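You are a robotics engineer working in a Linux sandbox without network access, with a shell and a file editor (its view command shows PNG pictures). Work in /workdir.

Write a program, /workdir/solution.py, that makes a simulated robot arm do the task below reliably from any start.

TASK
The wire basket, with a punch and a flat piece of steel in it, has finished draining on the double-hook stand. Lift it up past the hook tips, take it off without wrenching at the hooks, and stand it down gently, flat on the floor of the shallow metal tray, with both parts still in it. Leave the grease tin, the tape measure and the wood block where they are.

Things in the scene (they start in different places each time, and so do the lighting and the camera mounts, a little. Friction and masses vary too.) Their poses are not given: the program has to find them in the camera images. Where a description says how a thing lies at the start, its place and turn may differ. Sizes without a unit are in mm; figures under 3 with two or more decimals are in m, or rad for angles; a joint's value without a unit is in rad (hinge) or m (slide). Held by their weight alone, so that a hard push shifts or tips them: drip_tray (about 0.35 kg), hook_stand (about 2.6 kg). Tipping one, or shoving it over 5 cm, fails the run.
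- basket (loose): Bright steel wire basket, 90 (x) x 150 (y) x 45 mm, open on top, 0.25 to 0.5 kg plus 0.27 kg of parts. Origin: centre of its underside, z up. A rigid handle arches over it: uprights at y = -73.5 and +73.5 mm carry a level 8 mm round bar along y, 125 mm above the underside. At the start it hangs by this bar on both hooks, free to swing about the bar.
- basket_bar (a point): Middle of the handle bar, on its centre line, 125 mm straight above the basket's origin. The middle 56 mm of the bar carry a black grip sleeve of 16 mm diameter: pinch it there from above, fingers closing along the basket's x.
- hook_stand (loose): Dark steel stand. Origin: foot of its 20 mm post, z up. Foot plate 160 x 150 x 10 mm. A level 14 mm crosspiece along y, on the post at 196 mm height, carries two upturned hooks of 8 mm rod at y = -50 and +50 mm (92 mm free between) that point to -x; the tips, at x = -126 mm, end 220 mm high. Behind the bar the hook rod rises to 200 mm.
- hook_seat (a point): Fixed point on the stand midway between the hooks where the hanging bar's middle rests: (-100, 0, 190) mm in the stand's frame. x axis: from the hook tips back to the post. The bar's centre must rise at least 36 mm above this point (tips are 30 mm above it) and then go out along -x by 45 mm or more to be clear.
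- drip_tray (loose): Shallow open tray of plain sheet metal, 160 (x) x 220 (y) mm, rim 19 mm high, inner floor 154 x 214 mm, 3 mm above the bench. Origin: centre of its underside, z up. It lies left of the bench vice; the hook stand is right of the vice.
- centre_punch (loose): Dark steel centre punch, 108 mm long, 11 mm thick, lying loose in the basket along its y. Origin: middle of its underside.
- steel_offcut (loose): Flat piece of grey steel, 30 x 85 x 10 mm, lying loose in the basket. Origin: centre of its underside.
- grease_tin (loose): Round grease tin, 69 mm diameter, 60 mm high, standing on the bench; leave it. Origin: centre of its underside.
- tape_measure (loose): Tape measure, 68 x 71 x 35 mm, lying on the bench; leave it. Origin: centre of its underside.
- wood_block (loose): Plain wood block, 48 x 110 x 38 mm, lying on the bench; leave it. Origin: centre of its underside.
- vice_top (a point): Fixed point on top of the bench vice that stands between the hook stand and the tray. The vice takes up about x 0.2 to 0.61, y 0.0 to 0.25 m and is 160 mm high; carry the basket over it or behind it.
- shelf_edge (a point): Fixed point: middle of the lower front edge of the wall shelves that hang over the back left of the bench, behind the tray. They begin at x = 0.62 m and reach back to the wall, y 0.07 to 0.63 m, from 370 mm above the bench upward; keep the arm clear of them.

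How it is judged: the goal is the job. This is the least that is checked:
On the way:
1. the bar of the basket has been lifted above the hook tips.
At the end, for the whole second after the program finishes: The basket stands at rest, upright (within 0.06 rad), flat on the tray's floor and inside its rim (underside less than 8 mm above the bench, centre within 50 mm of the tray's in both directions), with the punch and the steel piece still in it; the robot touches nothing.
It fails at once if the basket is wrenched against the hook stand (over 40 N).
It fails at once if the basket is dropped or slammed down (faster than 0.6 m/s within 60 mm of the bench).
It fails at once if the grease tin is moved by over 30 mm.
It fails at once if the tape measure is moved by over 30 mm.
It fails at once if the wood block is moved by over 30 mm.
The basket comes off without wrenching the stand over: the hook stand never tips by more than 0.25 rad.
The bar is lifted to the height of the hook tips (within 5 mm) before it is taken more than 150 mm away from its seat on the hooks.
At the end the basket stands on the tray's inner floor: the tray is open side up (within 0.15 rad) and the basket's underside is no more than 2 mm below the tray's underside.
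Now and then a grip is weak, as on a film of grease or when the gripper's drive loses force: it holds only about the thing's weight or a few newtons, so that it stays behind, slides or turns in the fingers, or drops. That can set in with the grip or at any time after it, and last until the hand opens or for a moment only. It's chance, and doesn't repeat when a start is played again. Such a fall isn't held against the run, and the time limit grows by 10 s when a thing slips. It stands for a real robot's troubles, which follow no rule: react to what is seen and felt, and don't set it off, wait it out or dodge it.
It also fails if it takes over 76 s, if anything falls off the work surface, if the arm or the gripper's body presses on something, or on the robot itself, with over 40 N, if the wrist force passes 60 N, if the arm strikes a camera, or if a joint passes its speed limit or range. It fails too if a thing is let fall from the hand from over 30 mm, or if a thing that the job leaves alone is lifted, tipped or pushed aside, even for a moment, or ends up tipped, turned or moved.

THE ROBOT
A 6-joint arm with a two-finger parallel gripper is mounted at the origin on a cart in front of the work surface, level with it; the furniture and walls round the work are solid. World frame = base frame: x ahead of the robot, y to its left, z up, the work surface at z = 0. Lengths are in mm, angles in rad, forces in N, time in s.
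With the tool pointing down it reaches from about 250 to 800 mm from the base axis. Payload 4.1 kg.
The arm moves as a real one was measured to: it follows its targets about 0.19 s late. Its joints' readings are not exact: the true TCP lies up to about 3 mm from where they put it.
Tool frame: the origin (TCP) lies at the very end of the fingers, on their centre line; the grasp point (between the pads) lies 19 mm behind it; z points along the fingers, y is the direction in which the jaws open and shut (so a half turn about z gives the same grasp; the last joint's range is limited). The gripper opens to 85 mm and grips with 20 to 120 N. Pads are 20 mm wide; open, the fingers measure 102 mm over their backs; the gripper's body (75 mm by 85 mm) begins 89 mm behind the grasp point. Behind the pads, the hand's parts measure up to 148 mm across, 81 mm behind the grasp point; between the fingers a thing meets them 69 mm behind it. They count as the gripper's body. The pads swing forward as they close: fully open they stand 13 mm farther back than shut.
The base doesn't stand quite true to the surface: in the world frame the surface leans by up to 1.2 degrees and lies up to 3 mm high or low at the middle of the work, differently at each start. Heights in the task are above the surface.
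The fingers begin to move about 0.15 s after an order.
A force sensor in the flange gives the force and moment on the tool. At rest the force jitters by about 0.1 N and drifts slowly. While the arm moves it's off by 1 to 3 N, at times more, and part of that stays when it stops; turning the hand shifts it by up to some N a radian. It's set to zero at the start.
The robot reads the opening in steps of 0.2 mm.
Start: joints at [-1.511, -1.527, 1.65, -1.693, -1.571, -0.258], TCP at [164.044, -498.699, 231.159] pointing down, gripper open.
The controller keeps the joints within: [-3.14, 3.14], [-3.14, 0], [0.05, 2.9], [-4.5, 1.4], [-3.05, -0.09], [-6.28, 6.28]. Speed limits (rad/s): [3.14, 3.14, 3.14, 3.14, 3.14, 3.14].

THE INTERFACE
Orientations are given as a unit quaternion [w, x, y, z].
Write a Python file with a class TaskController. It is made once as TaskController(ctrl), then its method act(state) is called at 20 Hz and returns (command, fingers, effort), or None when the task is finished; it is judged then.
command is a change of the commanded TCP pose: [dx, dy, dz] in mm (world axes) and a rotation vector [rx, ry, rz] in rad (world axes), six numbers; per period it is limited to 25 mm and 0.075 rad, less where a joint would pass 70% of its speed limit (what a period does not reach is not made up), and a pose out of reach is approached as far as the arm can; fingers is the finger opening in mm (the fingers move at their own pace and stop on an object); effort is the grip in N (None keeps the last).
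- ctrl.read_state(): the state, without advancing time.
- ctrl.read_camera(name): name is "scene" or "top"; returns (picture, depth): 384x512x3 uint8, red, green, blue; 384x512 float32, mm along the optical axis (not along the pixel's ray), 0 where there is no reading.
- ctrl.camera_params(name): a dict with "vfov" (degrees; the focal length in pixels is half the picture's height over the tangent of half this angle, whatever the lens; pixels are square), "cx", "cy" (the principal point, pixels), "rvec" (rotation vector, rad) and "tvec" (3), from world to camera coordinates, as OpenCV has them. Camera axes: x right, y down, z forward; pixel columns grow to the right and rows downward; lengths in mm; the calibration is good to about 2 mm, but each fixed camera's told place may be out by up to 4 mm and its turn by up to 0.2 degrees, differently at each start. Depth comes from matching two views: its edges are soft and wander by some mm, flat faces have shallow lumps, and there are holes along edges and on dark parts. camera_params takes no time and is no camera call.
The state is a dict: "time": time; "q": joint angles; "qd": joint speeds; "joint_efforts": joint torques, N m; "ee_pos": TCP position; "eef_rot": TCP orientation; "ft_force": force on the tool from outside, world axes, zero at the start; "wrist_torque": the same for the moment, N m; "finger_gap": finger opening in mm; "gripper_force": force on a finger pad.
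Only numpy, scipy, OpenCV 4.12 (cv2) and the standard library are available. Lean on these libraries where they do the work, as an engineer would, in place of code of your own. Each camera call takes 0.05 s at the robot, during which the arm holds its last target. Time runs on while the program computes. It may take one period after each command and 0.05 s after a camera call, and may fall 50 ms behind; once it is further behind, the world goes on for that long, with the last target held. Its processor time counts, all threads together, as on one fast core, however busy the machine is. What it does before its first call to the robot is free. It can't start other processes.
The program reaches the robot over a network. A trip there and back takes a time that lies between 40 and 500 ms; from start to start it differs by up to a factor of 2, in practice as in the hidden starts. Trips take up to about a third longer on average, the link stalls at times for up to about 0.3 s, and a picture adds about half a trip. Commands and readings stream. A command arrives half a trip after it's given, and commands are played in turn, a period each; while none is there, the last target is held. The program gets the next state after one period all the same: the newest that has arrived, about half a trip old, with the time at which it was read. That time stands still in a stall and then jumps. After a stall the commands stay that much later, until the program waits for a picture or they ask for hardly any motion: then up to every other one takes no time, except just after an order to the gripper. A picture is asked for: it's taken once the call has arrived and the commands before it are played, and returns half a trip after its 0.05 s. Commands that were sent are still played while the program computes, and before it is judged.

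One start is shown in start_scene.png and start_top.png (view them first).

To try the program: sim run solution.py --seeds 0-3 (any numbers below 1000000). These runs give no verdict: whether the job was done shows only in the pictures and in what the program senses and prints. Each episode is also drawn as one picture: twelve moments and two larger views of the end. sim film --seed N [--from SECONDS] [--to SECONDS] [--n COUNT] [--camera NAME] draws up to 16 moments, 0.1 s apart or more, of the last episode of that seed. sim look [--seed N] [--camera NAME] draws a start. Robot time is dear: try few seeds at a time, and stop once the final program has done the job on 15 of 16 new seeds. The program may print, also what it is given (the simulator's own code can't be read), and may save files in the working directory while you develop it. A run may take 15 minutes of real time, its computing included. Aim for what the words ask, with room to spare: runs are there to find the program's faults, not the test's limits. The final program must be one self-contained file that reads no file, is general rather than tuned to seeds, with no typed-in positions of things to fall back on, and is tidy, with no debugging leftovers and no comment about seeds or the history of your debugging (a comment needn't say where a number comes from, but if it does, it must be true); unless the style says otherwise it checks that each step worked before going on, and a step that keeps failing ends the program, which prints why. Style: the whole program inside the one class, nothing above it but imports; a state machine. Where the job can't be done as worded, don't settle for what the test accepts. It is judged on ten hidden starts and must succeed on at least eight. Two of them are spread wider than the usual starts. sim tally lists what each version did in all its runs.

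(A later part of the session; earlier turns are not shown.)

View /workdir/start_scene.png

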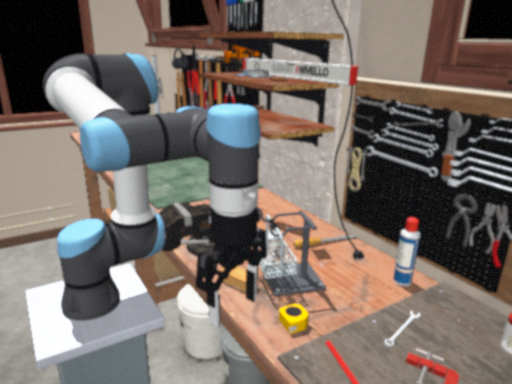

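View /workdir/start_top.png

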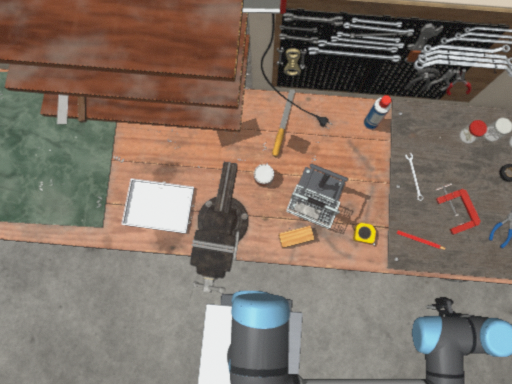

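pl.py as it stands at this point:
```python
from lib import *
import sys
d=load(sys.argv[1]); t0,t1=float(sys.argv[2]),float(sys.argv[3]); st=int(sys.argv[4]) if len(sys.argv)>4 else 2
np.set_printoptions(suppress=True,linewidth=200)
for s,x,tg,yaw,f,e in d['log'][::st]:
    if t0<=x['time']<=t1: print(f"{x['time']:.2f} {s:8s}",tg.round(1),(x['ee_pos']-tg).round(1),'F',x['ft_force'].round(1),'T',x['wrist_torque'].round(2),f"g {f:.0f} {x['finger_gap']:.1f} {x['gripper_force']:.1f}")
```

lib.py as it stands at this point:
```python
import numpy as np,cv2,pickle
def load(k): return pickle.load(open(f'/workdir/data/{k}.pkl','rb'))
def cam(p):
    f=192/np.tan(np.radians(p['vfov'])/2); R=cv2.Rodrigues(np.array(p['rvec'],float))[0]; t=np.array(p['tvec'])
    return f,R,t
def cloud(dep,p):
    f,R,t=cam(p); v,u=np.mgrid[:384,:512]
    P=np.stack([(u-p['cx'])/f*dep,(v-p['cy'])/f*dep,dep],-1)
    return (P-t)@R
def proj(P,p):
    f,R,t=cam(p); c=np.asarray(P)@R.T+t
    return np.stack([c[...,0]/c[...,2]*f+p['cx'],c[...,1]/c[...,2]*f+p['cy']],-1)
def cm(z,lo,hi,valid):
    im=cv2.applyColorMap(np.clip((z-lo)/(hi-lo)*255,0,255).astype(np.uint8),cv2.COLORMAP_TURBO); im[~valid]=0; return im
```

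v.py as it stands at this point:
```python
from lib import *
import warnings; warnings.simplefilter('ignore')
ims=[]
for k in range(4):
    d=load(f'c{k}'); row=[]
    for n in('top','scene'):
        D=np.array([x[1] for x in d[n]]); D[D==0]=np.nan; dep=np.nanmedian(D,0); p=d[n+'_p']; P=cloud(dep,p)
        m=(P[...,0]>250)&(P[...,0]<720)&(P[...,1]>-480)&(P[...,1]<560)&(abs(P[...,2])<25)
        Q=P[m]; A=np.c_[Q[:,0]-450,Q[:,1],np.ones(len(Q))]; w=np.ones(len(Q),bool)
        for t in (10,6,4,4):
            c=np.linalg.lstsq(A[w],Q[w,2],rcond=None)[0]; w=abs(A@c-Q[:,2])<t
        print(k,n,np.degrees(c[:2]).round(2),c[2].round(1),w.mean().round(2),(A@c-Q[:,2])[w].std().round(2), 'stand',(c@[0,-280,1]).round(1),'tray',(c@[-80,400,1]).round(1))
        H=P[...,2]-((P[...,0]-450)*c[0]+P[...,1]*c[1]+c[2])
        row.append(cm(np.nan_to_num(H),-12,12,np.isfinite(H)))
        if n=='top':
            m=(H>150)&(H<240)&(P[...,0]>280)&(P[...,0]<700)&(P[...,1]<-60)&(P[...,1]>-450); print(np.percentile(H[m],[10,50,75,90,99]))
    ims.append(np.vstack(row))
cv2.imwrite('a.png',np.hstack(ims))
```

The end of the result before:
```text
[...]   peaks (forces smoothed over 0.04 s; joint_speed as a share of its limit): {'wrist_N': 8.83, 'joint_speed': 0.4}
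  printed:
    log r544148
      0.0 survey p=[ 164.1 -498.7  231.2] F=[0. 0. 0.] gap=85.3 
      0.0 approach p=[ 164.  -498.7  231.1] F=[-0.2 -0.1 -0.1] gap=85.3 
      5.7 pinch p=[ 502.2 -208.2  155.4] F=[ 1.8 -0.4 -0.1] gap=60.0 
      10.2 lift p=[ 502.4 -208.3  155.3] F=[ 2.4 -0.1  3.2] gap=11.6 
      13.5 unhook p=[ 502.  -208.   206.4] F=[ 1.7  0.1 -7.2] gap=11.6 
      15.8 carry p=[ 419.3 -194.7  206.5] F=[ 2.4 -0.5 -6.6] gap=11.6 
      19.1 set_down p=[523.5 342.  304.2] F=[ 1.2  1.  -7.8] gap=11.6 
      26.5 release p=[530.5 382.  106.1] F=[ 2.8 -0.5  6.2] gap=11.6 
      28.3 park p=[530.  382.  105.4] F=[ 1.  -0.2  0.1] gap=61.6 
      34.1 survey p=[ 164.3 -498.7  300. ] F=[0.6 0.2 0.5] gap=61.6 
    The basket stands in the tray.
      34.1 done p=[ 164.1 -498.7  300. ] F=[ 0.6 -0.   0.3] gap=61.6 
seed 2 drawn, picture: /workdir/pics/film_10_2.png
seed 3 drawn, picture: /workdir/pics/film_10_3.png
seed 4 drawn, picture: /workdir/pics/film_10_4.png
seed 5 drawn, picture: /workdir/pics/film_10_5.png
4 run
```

```bash
cd /workdir; python3 pl.py r534262 10 27 3; cat > v.py <<'E'
from lib import *
cols=[]
for k in 'r534262 r529981 r557913 r544148'.split():
    d=load(k); fr=d['frames']; col=[]
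    L=[f for f in fr if f[1]=='lift']; Pn=[f for f in fr if f[1]=='pinch']
    for f,dp in ((Pn[-1],0),(L[0],0),(L[0],1)):
        u,v=proj(L[0][2]['ee_pos']-[0,0,30],d['scene_p']).astype(int)
        im=f[3][0][...,::-1] if not dp else cm(cloud(f[3][1],d['scene_p'])[...,2],0,300,f[3][1]>0)
        col.append(cv2.resize(im[v-48:v+48,u-48:u+48],None,fx=5,fy=5,interpolation=cv2.INTER_CUBIC))
    col.append(cv2.resize(fr[-1][3][0][140:260,100:220,::-1],None,fx=4,fy=4,interpolation=cv2.INTER_CUBIC))
    cols.append(np.vstack(col))
cv2.imwrite('a.png',np.hstack(cols))
E
python3 v.py
```

View /workdir/a.png

View /workdir/pics/film_10_5.png

```text
10.02 pinch    [ 566.1 -242.4  161.5] [ 0.1 -0.1  0.3] F [-0.8 -1.1  2.8] T [ 0.03  0.01 -0.  ] g 0 11.0 84.9
10.16 pinch    [ 566.1 -242.4  161.5] [ 0.1 -0.1  0.3] F [-0.8 -0.9  2.9] T [ 0.04 -0.01  0.01] g 0 11.0 84.9
10.32 lift     [ 566.1 -242.4  161.7] [ 0.1 -0.1  0.2] F [-0.8 -0.9  2.7] T [ 0.04 -0.01  0.01] g 0 11.0 84.9
10.46 lift     [ 566.1 -242.4  164.1] [ 0.1 -0.1 -2.3] F [-0.8 -1.1  3. ] T [0.04 0.   0.01] g 0 11.0 84.9
10.62 lift     [ 566.1 -242.4  169.1] [ 0.1 -0.1 -7.3] F [-0.6 -1.3  2.2] T [-0.01 -0.09  0.01] g 0 11.0 84.9
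10.77 lift     [ 566.1 -242.4  176.2] [ -0.2   0.1 -13.8] F [-0.4 -1.4 -4.2] T [-0.04 -0.09  0.03] g 0 11.0 83.8
10.92 lift     [ 566.1 -242.4  184.6] [ -0.3   0.2 -19.2] F [-0.9 -1.2 -5.7] T [ 0.05 -0.04  0.02] g 0 11.0 80.4
11.07 lift     [ 566.1 -242.4  193.3] [ -0.3   0.2 -22.4] F [-1.3 -1.2 -5.7] T [ 0.03 -0.03  0.02] g 0 11.0 80.4
11.22 lift     [ 566.1 -242.4  201.4] [ -0.3   0.2 -23. ] F [-0.9 -0.6 -5.5] T [ 0.02 -0.03  0.01] g 0 11.0 80.4
11.37 lift     [ 566.1 -242.4  207.9] [ -0.2   0.2 -21.2] F [-1.  -1.6 -6.2] T [ 0.03 -0.03  0.02] g 0 11.0 80.4
11.50 lift     [ 566.1 -242.4  212.1] [ -0.2   0.2 -18. ] F [-1.1 -1.1 -6.2] T [ 0.03 -0.03  0.03] g 0 11.0 80.4
11.67 lift     [ 566.1 -242.4  213.5] [ -0.2   0.2 -11.1] F [-0.7 -0.9 -6.3] T [ 0.04 -0.04  0.03] g 0 11.0 80.4
11.82 lift     [ 566.1 -242.4  213.5] [-0.2  0.1 -5.3] F [-0.5 -1.2 -5.3] T [ 0.03 -0.03  0.01] g 0 11.0 80.4
11.97 lift     [ 566.1 -242.4  213.5] [-0.2  0.1 -2. ] F [-0.7 -0.7 -5.3] T [ 0.04 -0.04  0.  ] g 0 11.0 80.4
12.12 lift     [ 566.1 -242.4  213.5] [-0.2  0.1 -0.9] F [-0.5 -0.9 -6.1] T [ 0.03 -0.03  0.02] g 0 11.0 80.4
12.26 lift     [ 566.1 -242.4  213.5] [-0.2  0.2 -0.7] F [-0.7 -1.2 -5.8] T [ 0.02 -0.03  0.01] g 0 11.0 80.4
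13.06 unhook   [ 565.3 -242.2  213.5] [ 0.5 -0.1 -0.6] F [-0.6 -1.1 -6. ] T [ 0.03 -0.04  0.03] g 0 11.0 80.4
13.21 unhook   [ 561.3 -241.   213.5] [ 4.5 -1.3 -0.6] F [-0.6 -1.  -6.1] T [ 0.04 -0.04  0.02] g 0 11.0 80.4
13.37 unhook   [ 554.2 -238.8  213.5] [11.  -3.2 -0.6] F [-0.4 -1.1 -6.1] T [ 0.02 -0.08  0.03] g 0 11.0 80.4
13.52 unhook   [ 544.5 -235.9  213.5] [17.6 -5.3 -0.7] F [-0.4 -1.1 -5.7] T [ 0.01 -0.09  0.01] g 0 11.0 80.4
13.66 unhook   [ 533.1 -232.4  213.5] [23.5 -7.1 -0.6] F [ 0.1 -1.1 -5.6] T [ 0.03 -0.07  0.01] g 0 11.0 80.4
13.82 unhook   [ 520.6 -228.6  213.5] [26.9 -8.1 -0.6] F [-0.2 -1.5 -5.7] T [ 0.02 -0.06  0.02] g 0 11.0 80.4
13.96 unhook   [ 508.2 -224.9  213.5] [29.3 -8.9 -0.5] F [-0.4 -0.4 -5.4] T [ 0.01 -0.06  0.03] g 0 11.0 80.4
14.11 unhook   [ 496.7 -221.4  213.5] [28.9 -8.7 -0.5] F [ 0.6 -1.3 -5.4] T [ 0.03 -0.04  0.03] g 0 11.0 80.4
14.27 unhook   [ 487.  -218.4  213.5] [25.6 -7.7 -0.4] F [-1.  -0.4 -5.9] T [ 0.04 -0.02  0.02] g 0 11.0 80.4
14.42 unhook   [ 479.9 -216.3  213.5] [21.  -6.3 -0.4] F [-0.1 -1.1 -5.9] T [0.04 0.01 0.03] g 0 11.0 80.4
14.56 unhook   [ 475.9 -215.1  213.5] [15.2 -4.6 -0.4] F [-1.  -0.6 -6.1] T [0.05 0.01 0.01] g 0 11.0 80.4
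14.72 carry    [ 475.2 -214.8  214.5] [ 7.5 -2.2 -1.4] F [-0.3 -0.8 -5.9] T [0.05 0.04 0.  ] g 0 11.0 80.4
14.85 carry    [ 475.2 -214.8  227.7] [  2.9  -0.8 -14.6] F [-0.9 -0.9 -6. ] T [0.06 0.03 0.04] g 0 11.0 80.4
15.02 carry    [ 475.2 -214.8  252.5] [  0.4   0.  -38.3] F [-1.2 -1.1 -6.5] T [ 0.05 -0.01  0.02] g 0 11.0 80.4
15.17 carry    [ 475.2 -214.8  280.5] [ -0.2   0.2 -56.8] F [-1.5 -0.4 -7.2] T [ 0.04 -0.02  0.  ] g 0 11.0 80.4
15.32 carry    [ 475.2 -214.8  302.2] [ -0.1   0.  -58.2] F [-1.7 -0.7 -5.2] T [ 0.03 -0.03  0.03] g 0 11.0 80.4
15.47 carry    [ 475.2 -214.8  310.3] [  0.1  -0.1 -40.5] F [-1.3 -1.2 -5.1] T [ 0.04 -0.04  0.02] g 0 11.0 80.4
15.60 carry    [ 478.1 -210.2  310.3] [ -2.8  -4.8 -19.7] F [-1.5 -1.5 -4.7] T [ 0.03 -0.03  0.03] g 0 11.0 80.4
15.77 carry    [ 480.  -196.1  310.3] [ -4.7 -18.6  -5. ] F [-0.9 -0.3 -4.6] T [-0.01 -0.    0.02] g 0 11.0 80.4
15.92 carry    [ 480.  -172.6  310.3] [ -2.8 -38.6  -1.5] F [-0.9 -0.7 -5.4] T [-0.1  -0.05  0.02] g 0 11.0 80.4
16.07 carry    [ 480.  -139.6  310.3] [ -0.8 -60.4  -0.8] F [-0.4 -1.5 -5.7] T [-0.14 -0.06  0.03] g 0 11.0 80.4
16.22 carry    [480.  -97.5 310.3] [ -0.1 -82.4  -0.6] F [-1.  -2.3 -5.5] T [-0.12 -0.03  0.02] g 0 11.0 80.4
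16.37 carry    [480.  -47.4 310.3] [   0.3 -103.    -0.5] F [-0.6 -2.4 -4.7] T [-0.13 -0.03  0.01] g 0 11.0 80.4
16.51 carry    [480.    9.3 310.3] [   0.6 -123.4   -0.5] F [-0.4 -3.1 -5.1] T [-0.11 -0.04  0.02] g 0 11.0 80.4
16.67 carry    [480.   70.1 310.3] [   1.  -134.8   -0.4] F [-1.1 -1.4 -7.5] T [-0.09 -0.04  0.03] g 0 11.0 80.4
16.79 carry    [480.  132.2 310.3] [   1.4 -152.4   -0.4] F [-1.5 -2.4 -6. ] T [-0.06 -0.03  0.01] g 0 11.0 80.4
16.97 carry    [480.  192.6 310.3] [   1.7 -145.4   -0.4] F [ 0.7  1.1 -6. ] T [ 0.54 -0.05  0.03] g 0 11.0 80.4
17.09 carry    [480.  248.4 310.3] [   0.8 -169.4   -0.4] F [-0.6 -1.3 -5.6] T [-0.21  0.01  0.02] g 0 11.0 80.4
17.25 carry    [480.  297.1 310.3] [   1.1 -172.4   -0.3] F [-0.2 -0.7 -6. ] T [-0.06 -0.06  0.02] g 0 11.0 80.4
17.42 carry    [480.  337.  310.3] [   1.5 -150.4   -0.2] F [-0.4 -0.1 -5.6] T [ 0.11 -0.04  0.02] g 0 11.0 80.4
17.56 carry    [478.2 367.  310.3] [   3.3 -128.6   -0.1] F [ 0.6  0.4 -5.1] T [ 0.17 -0.05  0.03] g 0 11.0 80.4
17.72 carry    [466.2 386.5 310.3] [ 15.  -96.4  -0.2] F [-0.6 -1.  -6.4] T [ 0.2  -0.05  0.  ] g 0 11.0 80.4
17.86 carry    [460.4 395.4 310.3] [ 20.4 -66.8  -0.2] F [-1.1  0.7 -4.5] T [ 0.22 -0.09  0.02] g 0 11.0 80.4
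18.02 set_down [460.  396.  308.1] [ 16.4 -34.4   1.6] F [-0.9 -1.7 -4.7] T [ 0.23 -0.12  0.03] g 0 11.0 80.4
18.17 set_down [460.  396.  296.8] [  7.6 -13.7  13. ] F [ 0.1 -0.5 -5.6] T [0.24 0.04 0.02] g 0 11.0 80.4
18.30 set_down [460. 396. 277.] [ 2.4 -4.3 32.7] F [-0.7  0.1 -5.1] T [0.19 0.04 0.02] g 0 11.0 80.4
18.47 set_down [460.  396.  251.1] [ 0.3 -0.8 55.3] F [-0.2 -0.2 -4.1] T [ 0.07 -0.03  0.02] g 0 11.0 80.4
18.62 set_down [460.  396.  221.8] [ 0.1 -0.2 73.8] F [-1.1 -0.9 -4.8] T [ 0.05 -0.03  0.01] g 0 11.0 80.4
18.77 set_down [460.  396.  192.6] [ 0.1  0.  84.3] F [ 0.4 -0.1 -4.6] T [ 0.05 -0.03 -0.  ] g 0 11.0 80.4
18.91 set_down [460.  396.  166.7] [ 0.2  0.1 86.9] F [ 0.5 -0.6 -5.8] T [ 0.04 -0.04 -0.  ] g 0 11.0 80.4
18.97 set_down [460.  396.  146.9] [ 0.2  0.1 95.9] F [-0.3  0.1 -5.9] T [ 0.05 -0.03 -0.01] g 0 11.0 80.4
19.22 set_down [460.  396.  135.6] [ 0.1  0.1 59.5] F [-0.5 -1.1 -5.6] T [ 0.05 -0.03  0.01] g 0 11.0 80.4
19.36 set_down [460.  396.  133.3] [ 0.   0.  37.5] F [-0.6 -0.5 -6.6] T [ 0.04 -0.05  0.01] g 0 11.0 80.4
19.52 set_down [460.  396.  133.3] [-0.2 -0.1 16.4] F [-0.4 -1.2 -6.2] T [ 0.04 -0.04  0.02] g 0 11.0 80.4
19.67 set_down [460.  396.  133.3] [-0.4 -0.2  4.6] F [-0.2 -1.  -6.1] T [ 0.03 -0.04  0.03] g 0 11.0 80.4
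19.80 set_down [460.  396.  133.3] [-0.4 -0.2  0.8] F [-0.4 -0.7 -5.4] T [ 0.04 -0.04 -0.01] g 0 11.0 80.4
19.96 set_down [460.  396.  133.3] [-0.3 -0.2 -0.3] F [-0.3 -0.4 -5.7] T [ 0.04 -0.04  0.01] g 0 11.0 80.4
20.10 set_down [460.  396.  132.8] [-0.3 -0.2 -0. ] F [-0.4 -0.6 -5.8] T [ 0.05 -0.03  0.02] g 0 11.0 80.4
20.25 set_down [460.  396.  132.1] [-0.3 -0.2  0.7] F [-0.3 -0.6 -5.4] T [ 0.04 -0.05  0.02] g 0 11.0 80.4
20.42 set_down [460.  396.  131.3] [-0.3 -0.2  1.3] F [-0.6 -0.7 -5.6] T [ 0.05 -0.03  0.  ] g 0 11.0 80.4
20.56 set_down [460.  396.  130.6] [-0.3 -0.2  1.5] F [-0.2 -0.6 -5.5] T [ 0.04 -0.05  0.02] g 0 11.0 80.4
20.71 set_down [460.  396.  129.8] [-0.3 -0.2  1.5] F [-0.1 -0.5 -5.7] T [ 0.04 -0.05  0.  ] g 0 11.0 80.4
20.86 set_down [460.  396.  129.1] [-0.3 -0.2  1.5] F [-0.6 -1.  -5.7] T [ 0.04 -0.04  0.01] g 0 11.0 80.4
21.01 set_down [460.  396.  128.3] [-0.3 -0.1  1.6] F [-0.2 -0.5 -5.3] T [ 0.04 -0.02  0.03] g 0 11.0 80.4
21.16 set_down [460.  396.  127.6] [-0.3 -0.2  1.5] F [-0.5 -0.4 -5.8] T [ 0.03 -0.04  0.01] g 0 11.0 80.4
21.32 set_down [460.  396.  126.8] [-0.3 -0.2  1.5] F [-0.6 -0.5 -5.3] T [ 0.03 -0.04  0.03] g 0 11.0 80.4
21.46 set_down [460.  396.  126.1] [-0.3 -0.2  1.5] F [-0.4 -0.7 -5.5] T [ 0.05 -0.03  0.02] g 0 11.0 80.4
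21.62 set_down [460.  396.  125.3] [-0.3 -0.2  1.5] F [-0.5 -0.4 -5.5] T [ 0.05 -0.03 -0.01] g 0 11.0 80.4
21.77 set_down [460.  396.  124.6] [-0.3 -0.2  1.5] F [-0.4 -0.8 -5.3] T [ 0.04 -0.04  0.02] g 0 11.0 80.4
21.92 set_down [460.  396.  123.8] [-0.3 -0.2  1.5] F [-0.1 -1.1 -5.2] T [ 0.06 -0.05  0.03] g 0 11.0 80.4
22.07 set_down [460.  396.  123.1] [-0.3 -0.2  1.5] F [-0.1 -1.2 -5.1] T [ 0.06 -0.04  0.02] g 0 11.0 80.4
22.21 set_down [460.  396.  122.3] [-0.3 -0.2  1.6] F [-0.2 -0.7 -5.2] T [ 0.04 -0.03  0.02] g 0 11.0 80.4
22.37 set_down [460.  396.  121.6] [-0.3 -0.2  1.5] F [-0.2 -0.9 -5.3] T [ 0.04 -0.05  0.02] g 0 11.0 80.4
22.51 set_down [460.  396.  120.8] [-0.3 -0.2  1.6] F [-0.6 -0.9 -5.2] T [ 0.05 -0.03  0.01] g 0 11.0 80.4
22.67 set_down [460.  396.  120.1] [-0.3 -0.2  1.5] F [-0.6 -0.8 -5.5] T [ 0.03 -0.04  0.  ] g 0 11.0 80.4
22.82 set_down [460.  396.  119.3] [-0.3 -0.2  1.5] F [-0.4 -0.9 -5. ] T [ 0.04 -0.04  0.01] g 0 11.0 80.4
22.97 set_down [460.  396.  118.6] [-0.3 -0.2  1.5] F [-0.6 -0.9 -5.4] T [ 0.05 -0.03  0.02] g 0 11.0 80.4
23.12 set_down [460.  396.  117.8] [-0.3 -0.2  1.5] F [-0.7 -1.  -5.2] T [ 0.05 -0.04  0.02] g 0 11.0 80.4
23.26 set_down [460.  396.  117.1] [-0.3 -0.2  1.6] F [-0.7 -0.8 -5.3] T [ 0.05 -0.03  0.02] g 0 11.0 80.4
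23.42 set_down [460.  396.  116.3] [-0.3 -0.2  1.5] F [-0.7 -0.6 -5.3] T [ 0.05 -0.04  0.02] g 0 11.0 80.4
23.56 set_down [460.  396.  115.6] [-0.3 -0.2  1.5] F [-0.4 -1.  -5.1] T [ 0.05 -0.04  0.02] g 0 11.0 80.4
23.72 set_down [460.  396.  114.8] [-0.4 -0.2  1.5] F [-0.8 -0.8 -4.9] T [ 0.05 -0.03  0.02] g 0 11.0 80.4
23.86 set_down [460.  396.  114.1] [-0.4 -0.2  1.5] F [-0.7 -0.9 -5. ] T [ 0.06 -0.03  0.02] g 0 11.0 80.4
24.02 set_down [460.  396.  113.3] [-0.3 -0.2  1.5] F [-0.5 -0.8 -5.1] T [ 0.05 -0.03  0.01] g 0 11.0 80.4
24.16 set_down [460.  396.  112.6] [-0.4 -0.2  1.6] F [-0.5 -0.6 -5. ] T [ 0.05 -0.03  0.01] g 0 11.0 80.4
24.32 set_down [460.  396.  111.8] [-0.3 -0.2  1.5] F [-0.4 -1.3 -4.5] T [-0.04 -0.01  0.01] g 0 11.0 80.5
24.47 set_down [460.  396.  111.6] [-0.  -0.1  1.4] F [ 0.5 -2.2  0.8] T [-0.26 -0.18  0.02] g 0 11.0 81.0
24.62 set_down [460.  396.  111.6] [ 0.4 -0.1  1.2] F [ 1.3 -2.5  5.2] T [-0.39 -0.33  0.05] g 0 11.0 81.5
24.76 set_down [460.  396.  111.6] [ 0.6 -0.   1. ] F [ 1.6 -3.   8.4] T [-0.54 -0.41  0.05] g 0 11.0 81.9
24.90 set_down [460.  396.  111.6] [ 0.7 -0.   1. ] F [ 1.7 -3.2  9.2] T [-0.58 -0.41  0.06] g 0 11.0 81.9
25.06 set_down [460.  396.  111.6] [ 0.7 -0.   1. ] F [ 1.8 -3.4  9.4] T [-0.6  -0.41  0.05] g 0 11.0 82.0
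25.22 set_down [460.  396.  111.6] [ 0.7 -0.   0.9] F [ 1.9 -3.2  9.3] T [-0.61 -0.4   0.04] g 0 11.0 82.0
25.37 set_down [460.  396.  111.6] [ 0.7 -0.   0.9] F [ 1.7 -3.3  9.4] T [-0.61 -0.42  0.06] g 0 11.0 82.0
25.51 release  [460.  396.  111.6] [ 0.7 -0.   0.9] F [ 1.6 -3.2  9.5] T [-0.6  -0.41  0.06] g 17 11.0 82.0
25.64 release  [460.  396.  111.6] [ 0.7 -0.   0.9] F [ 1.7 -3.3  9.3] T [-0.6  -0.42  0.05] g 23 11.0 82.0
25.82 release  [460.  396.  111.6] [ 0.4 -0.   0.5] F [ 1.6 -0.8 -2.2] T [ 0.01 -0.62  0.01] g 29 16.5 1.1
25.97 release  [460.  396.  111.6] [-0. -0.  0.] F [-0.6 -0.9  0.5] T [0.01 0.   0.03] g 35 22.6 0.0
26.12 release  [460.  396.  111.6] [-0. -0. -0.] F [-0.3 -1.   0.5] T [ 0.01 -0.01  0.01] g 41 28.5 0.0
26.27 release  [460.  396.  111.6] [-0. -0.  0.] F [-0.4 -0.8  0.3] T [ 0.02 -0.   -0.  ] g 47 34.6 0.0
26.37 release  [460.  396.  111.6] [-0. -0.  0.] F [-0.4 -1.   0.2] T [ 0.02 -0.02  0.02] g 53 38.6 0.0
26.56 release  [460.  396.  111.6] [-0. -0.  0.] F [-0.4 -1.   0.5] T [ 0.02 -0.    0.01] g 59 46.2 0.0
26.72 release  [460.  396.  111.6] [-0. -0.  0.] F [-0.4 -1.1  0.4] T [ 0.01 -0.    0.01] g 61 49.0 0.0
26.87 release  [460.  396.  111.6] [-0. -0.  0.] F [-0.3 -1.1  0.3] T [ 0.02 -0.01  0.02] g 61 54.5 0.0
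27.00 release  [460.  396.  111.6] [-0. -0.  0.] F [-0.6 -1.1  0.2] T [0.01 0.   0.01] g 61 59.5 0.0
```

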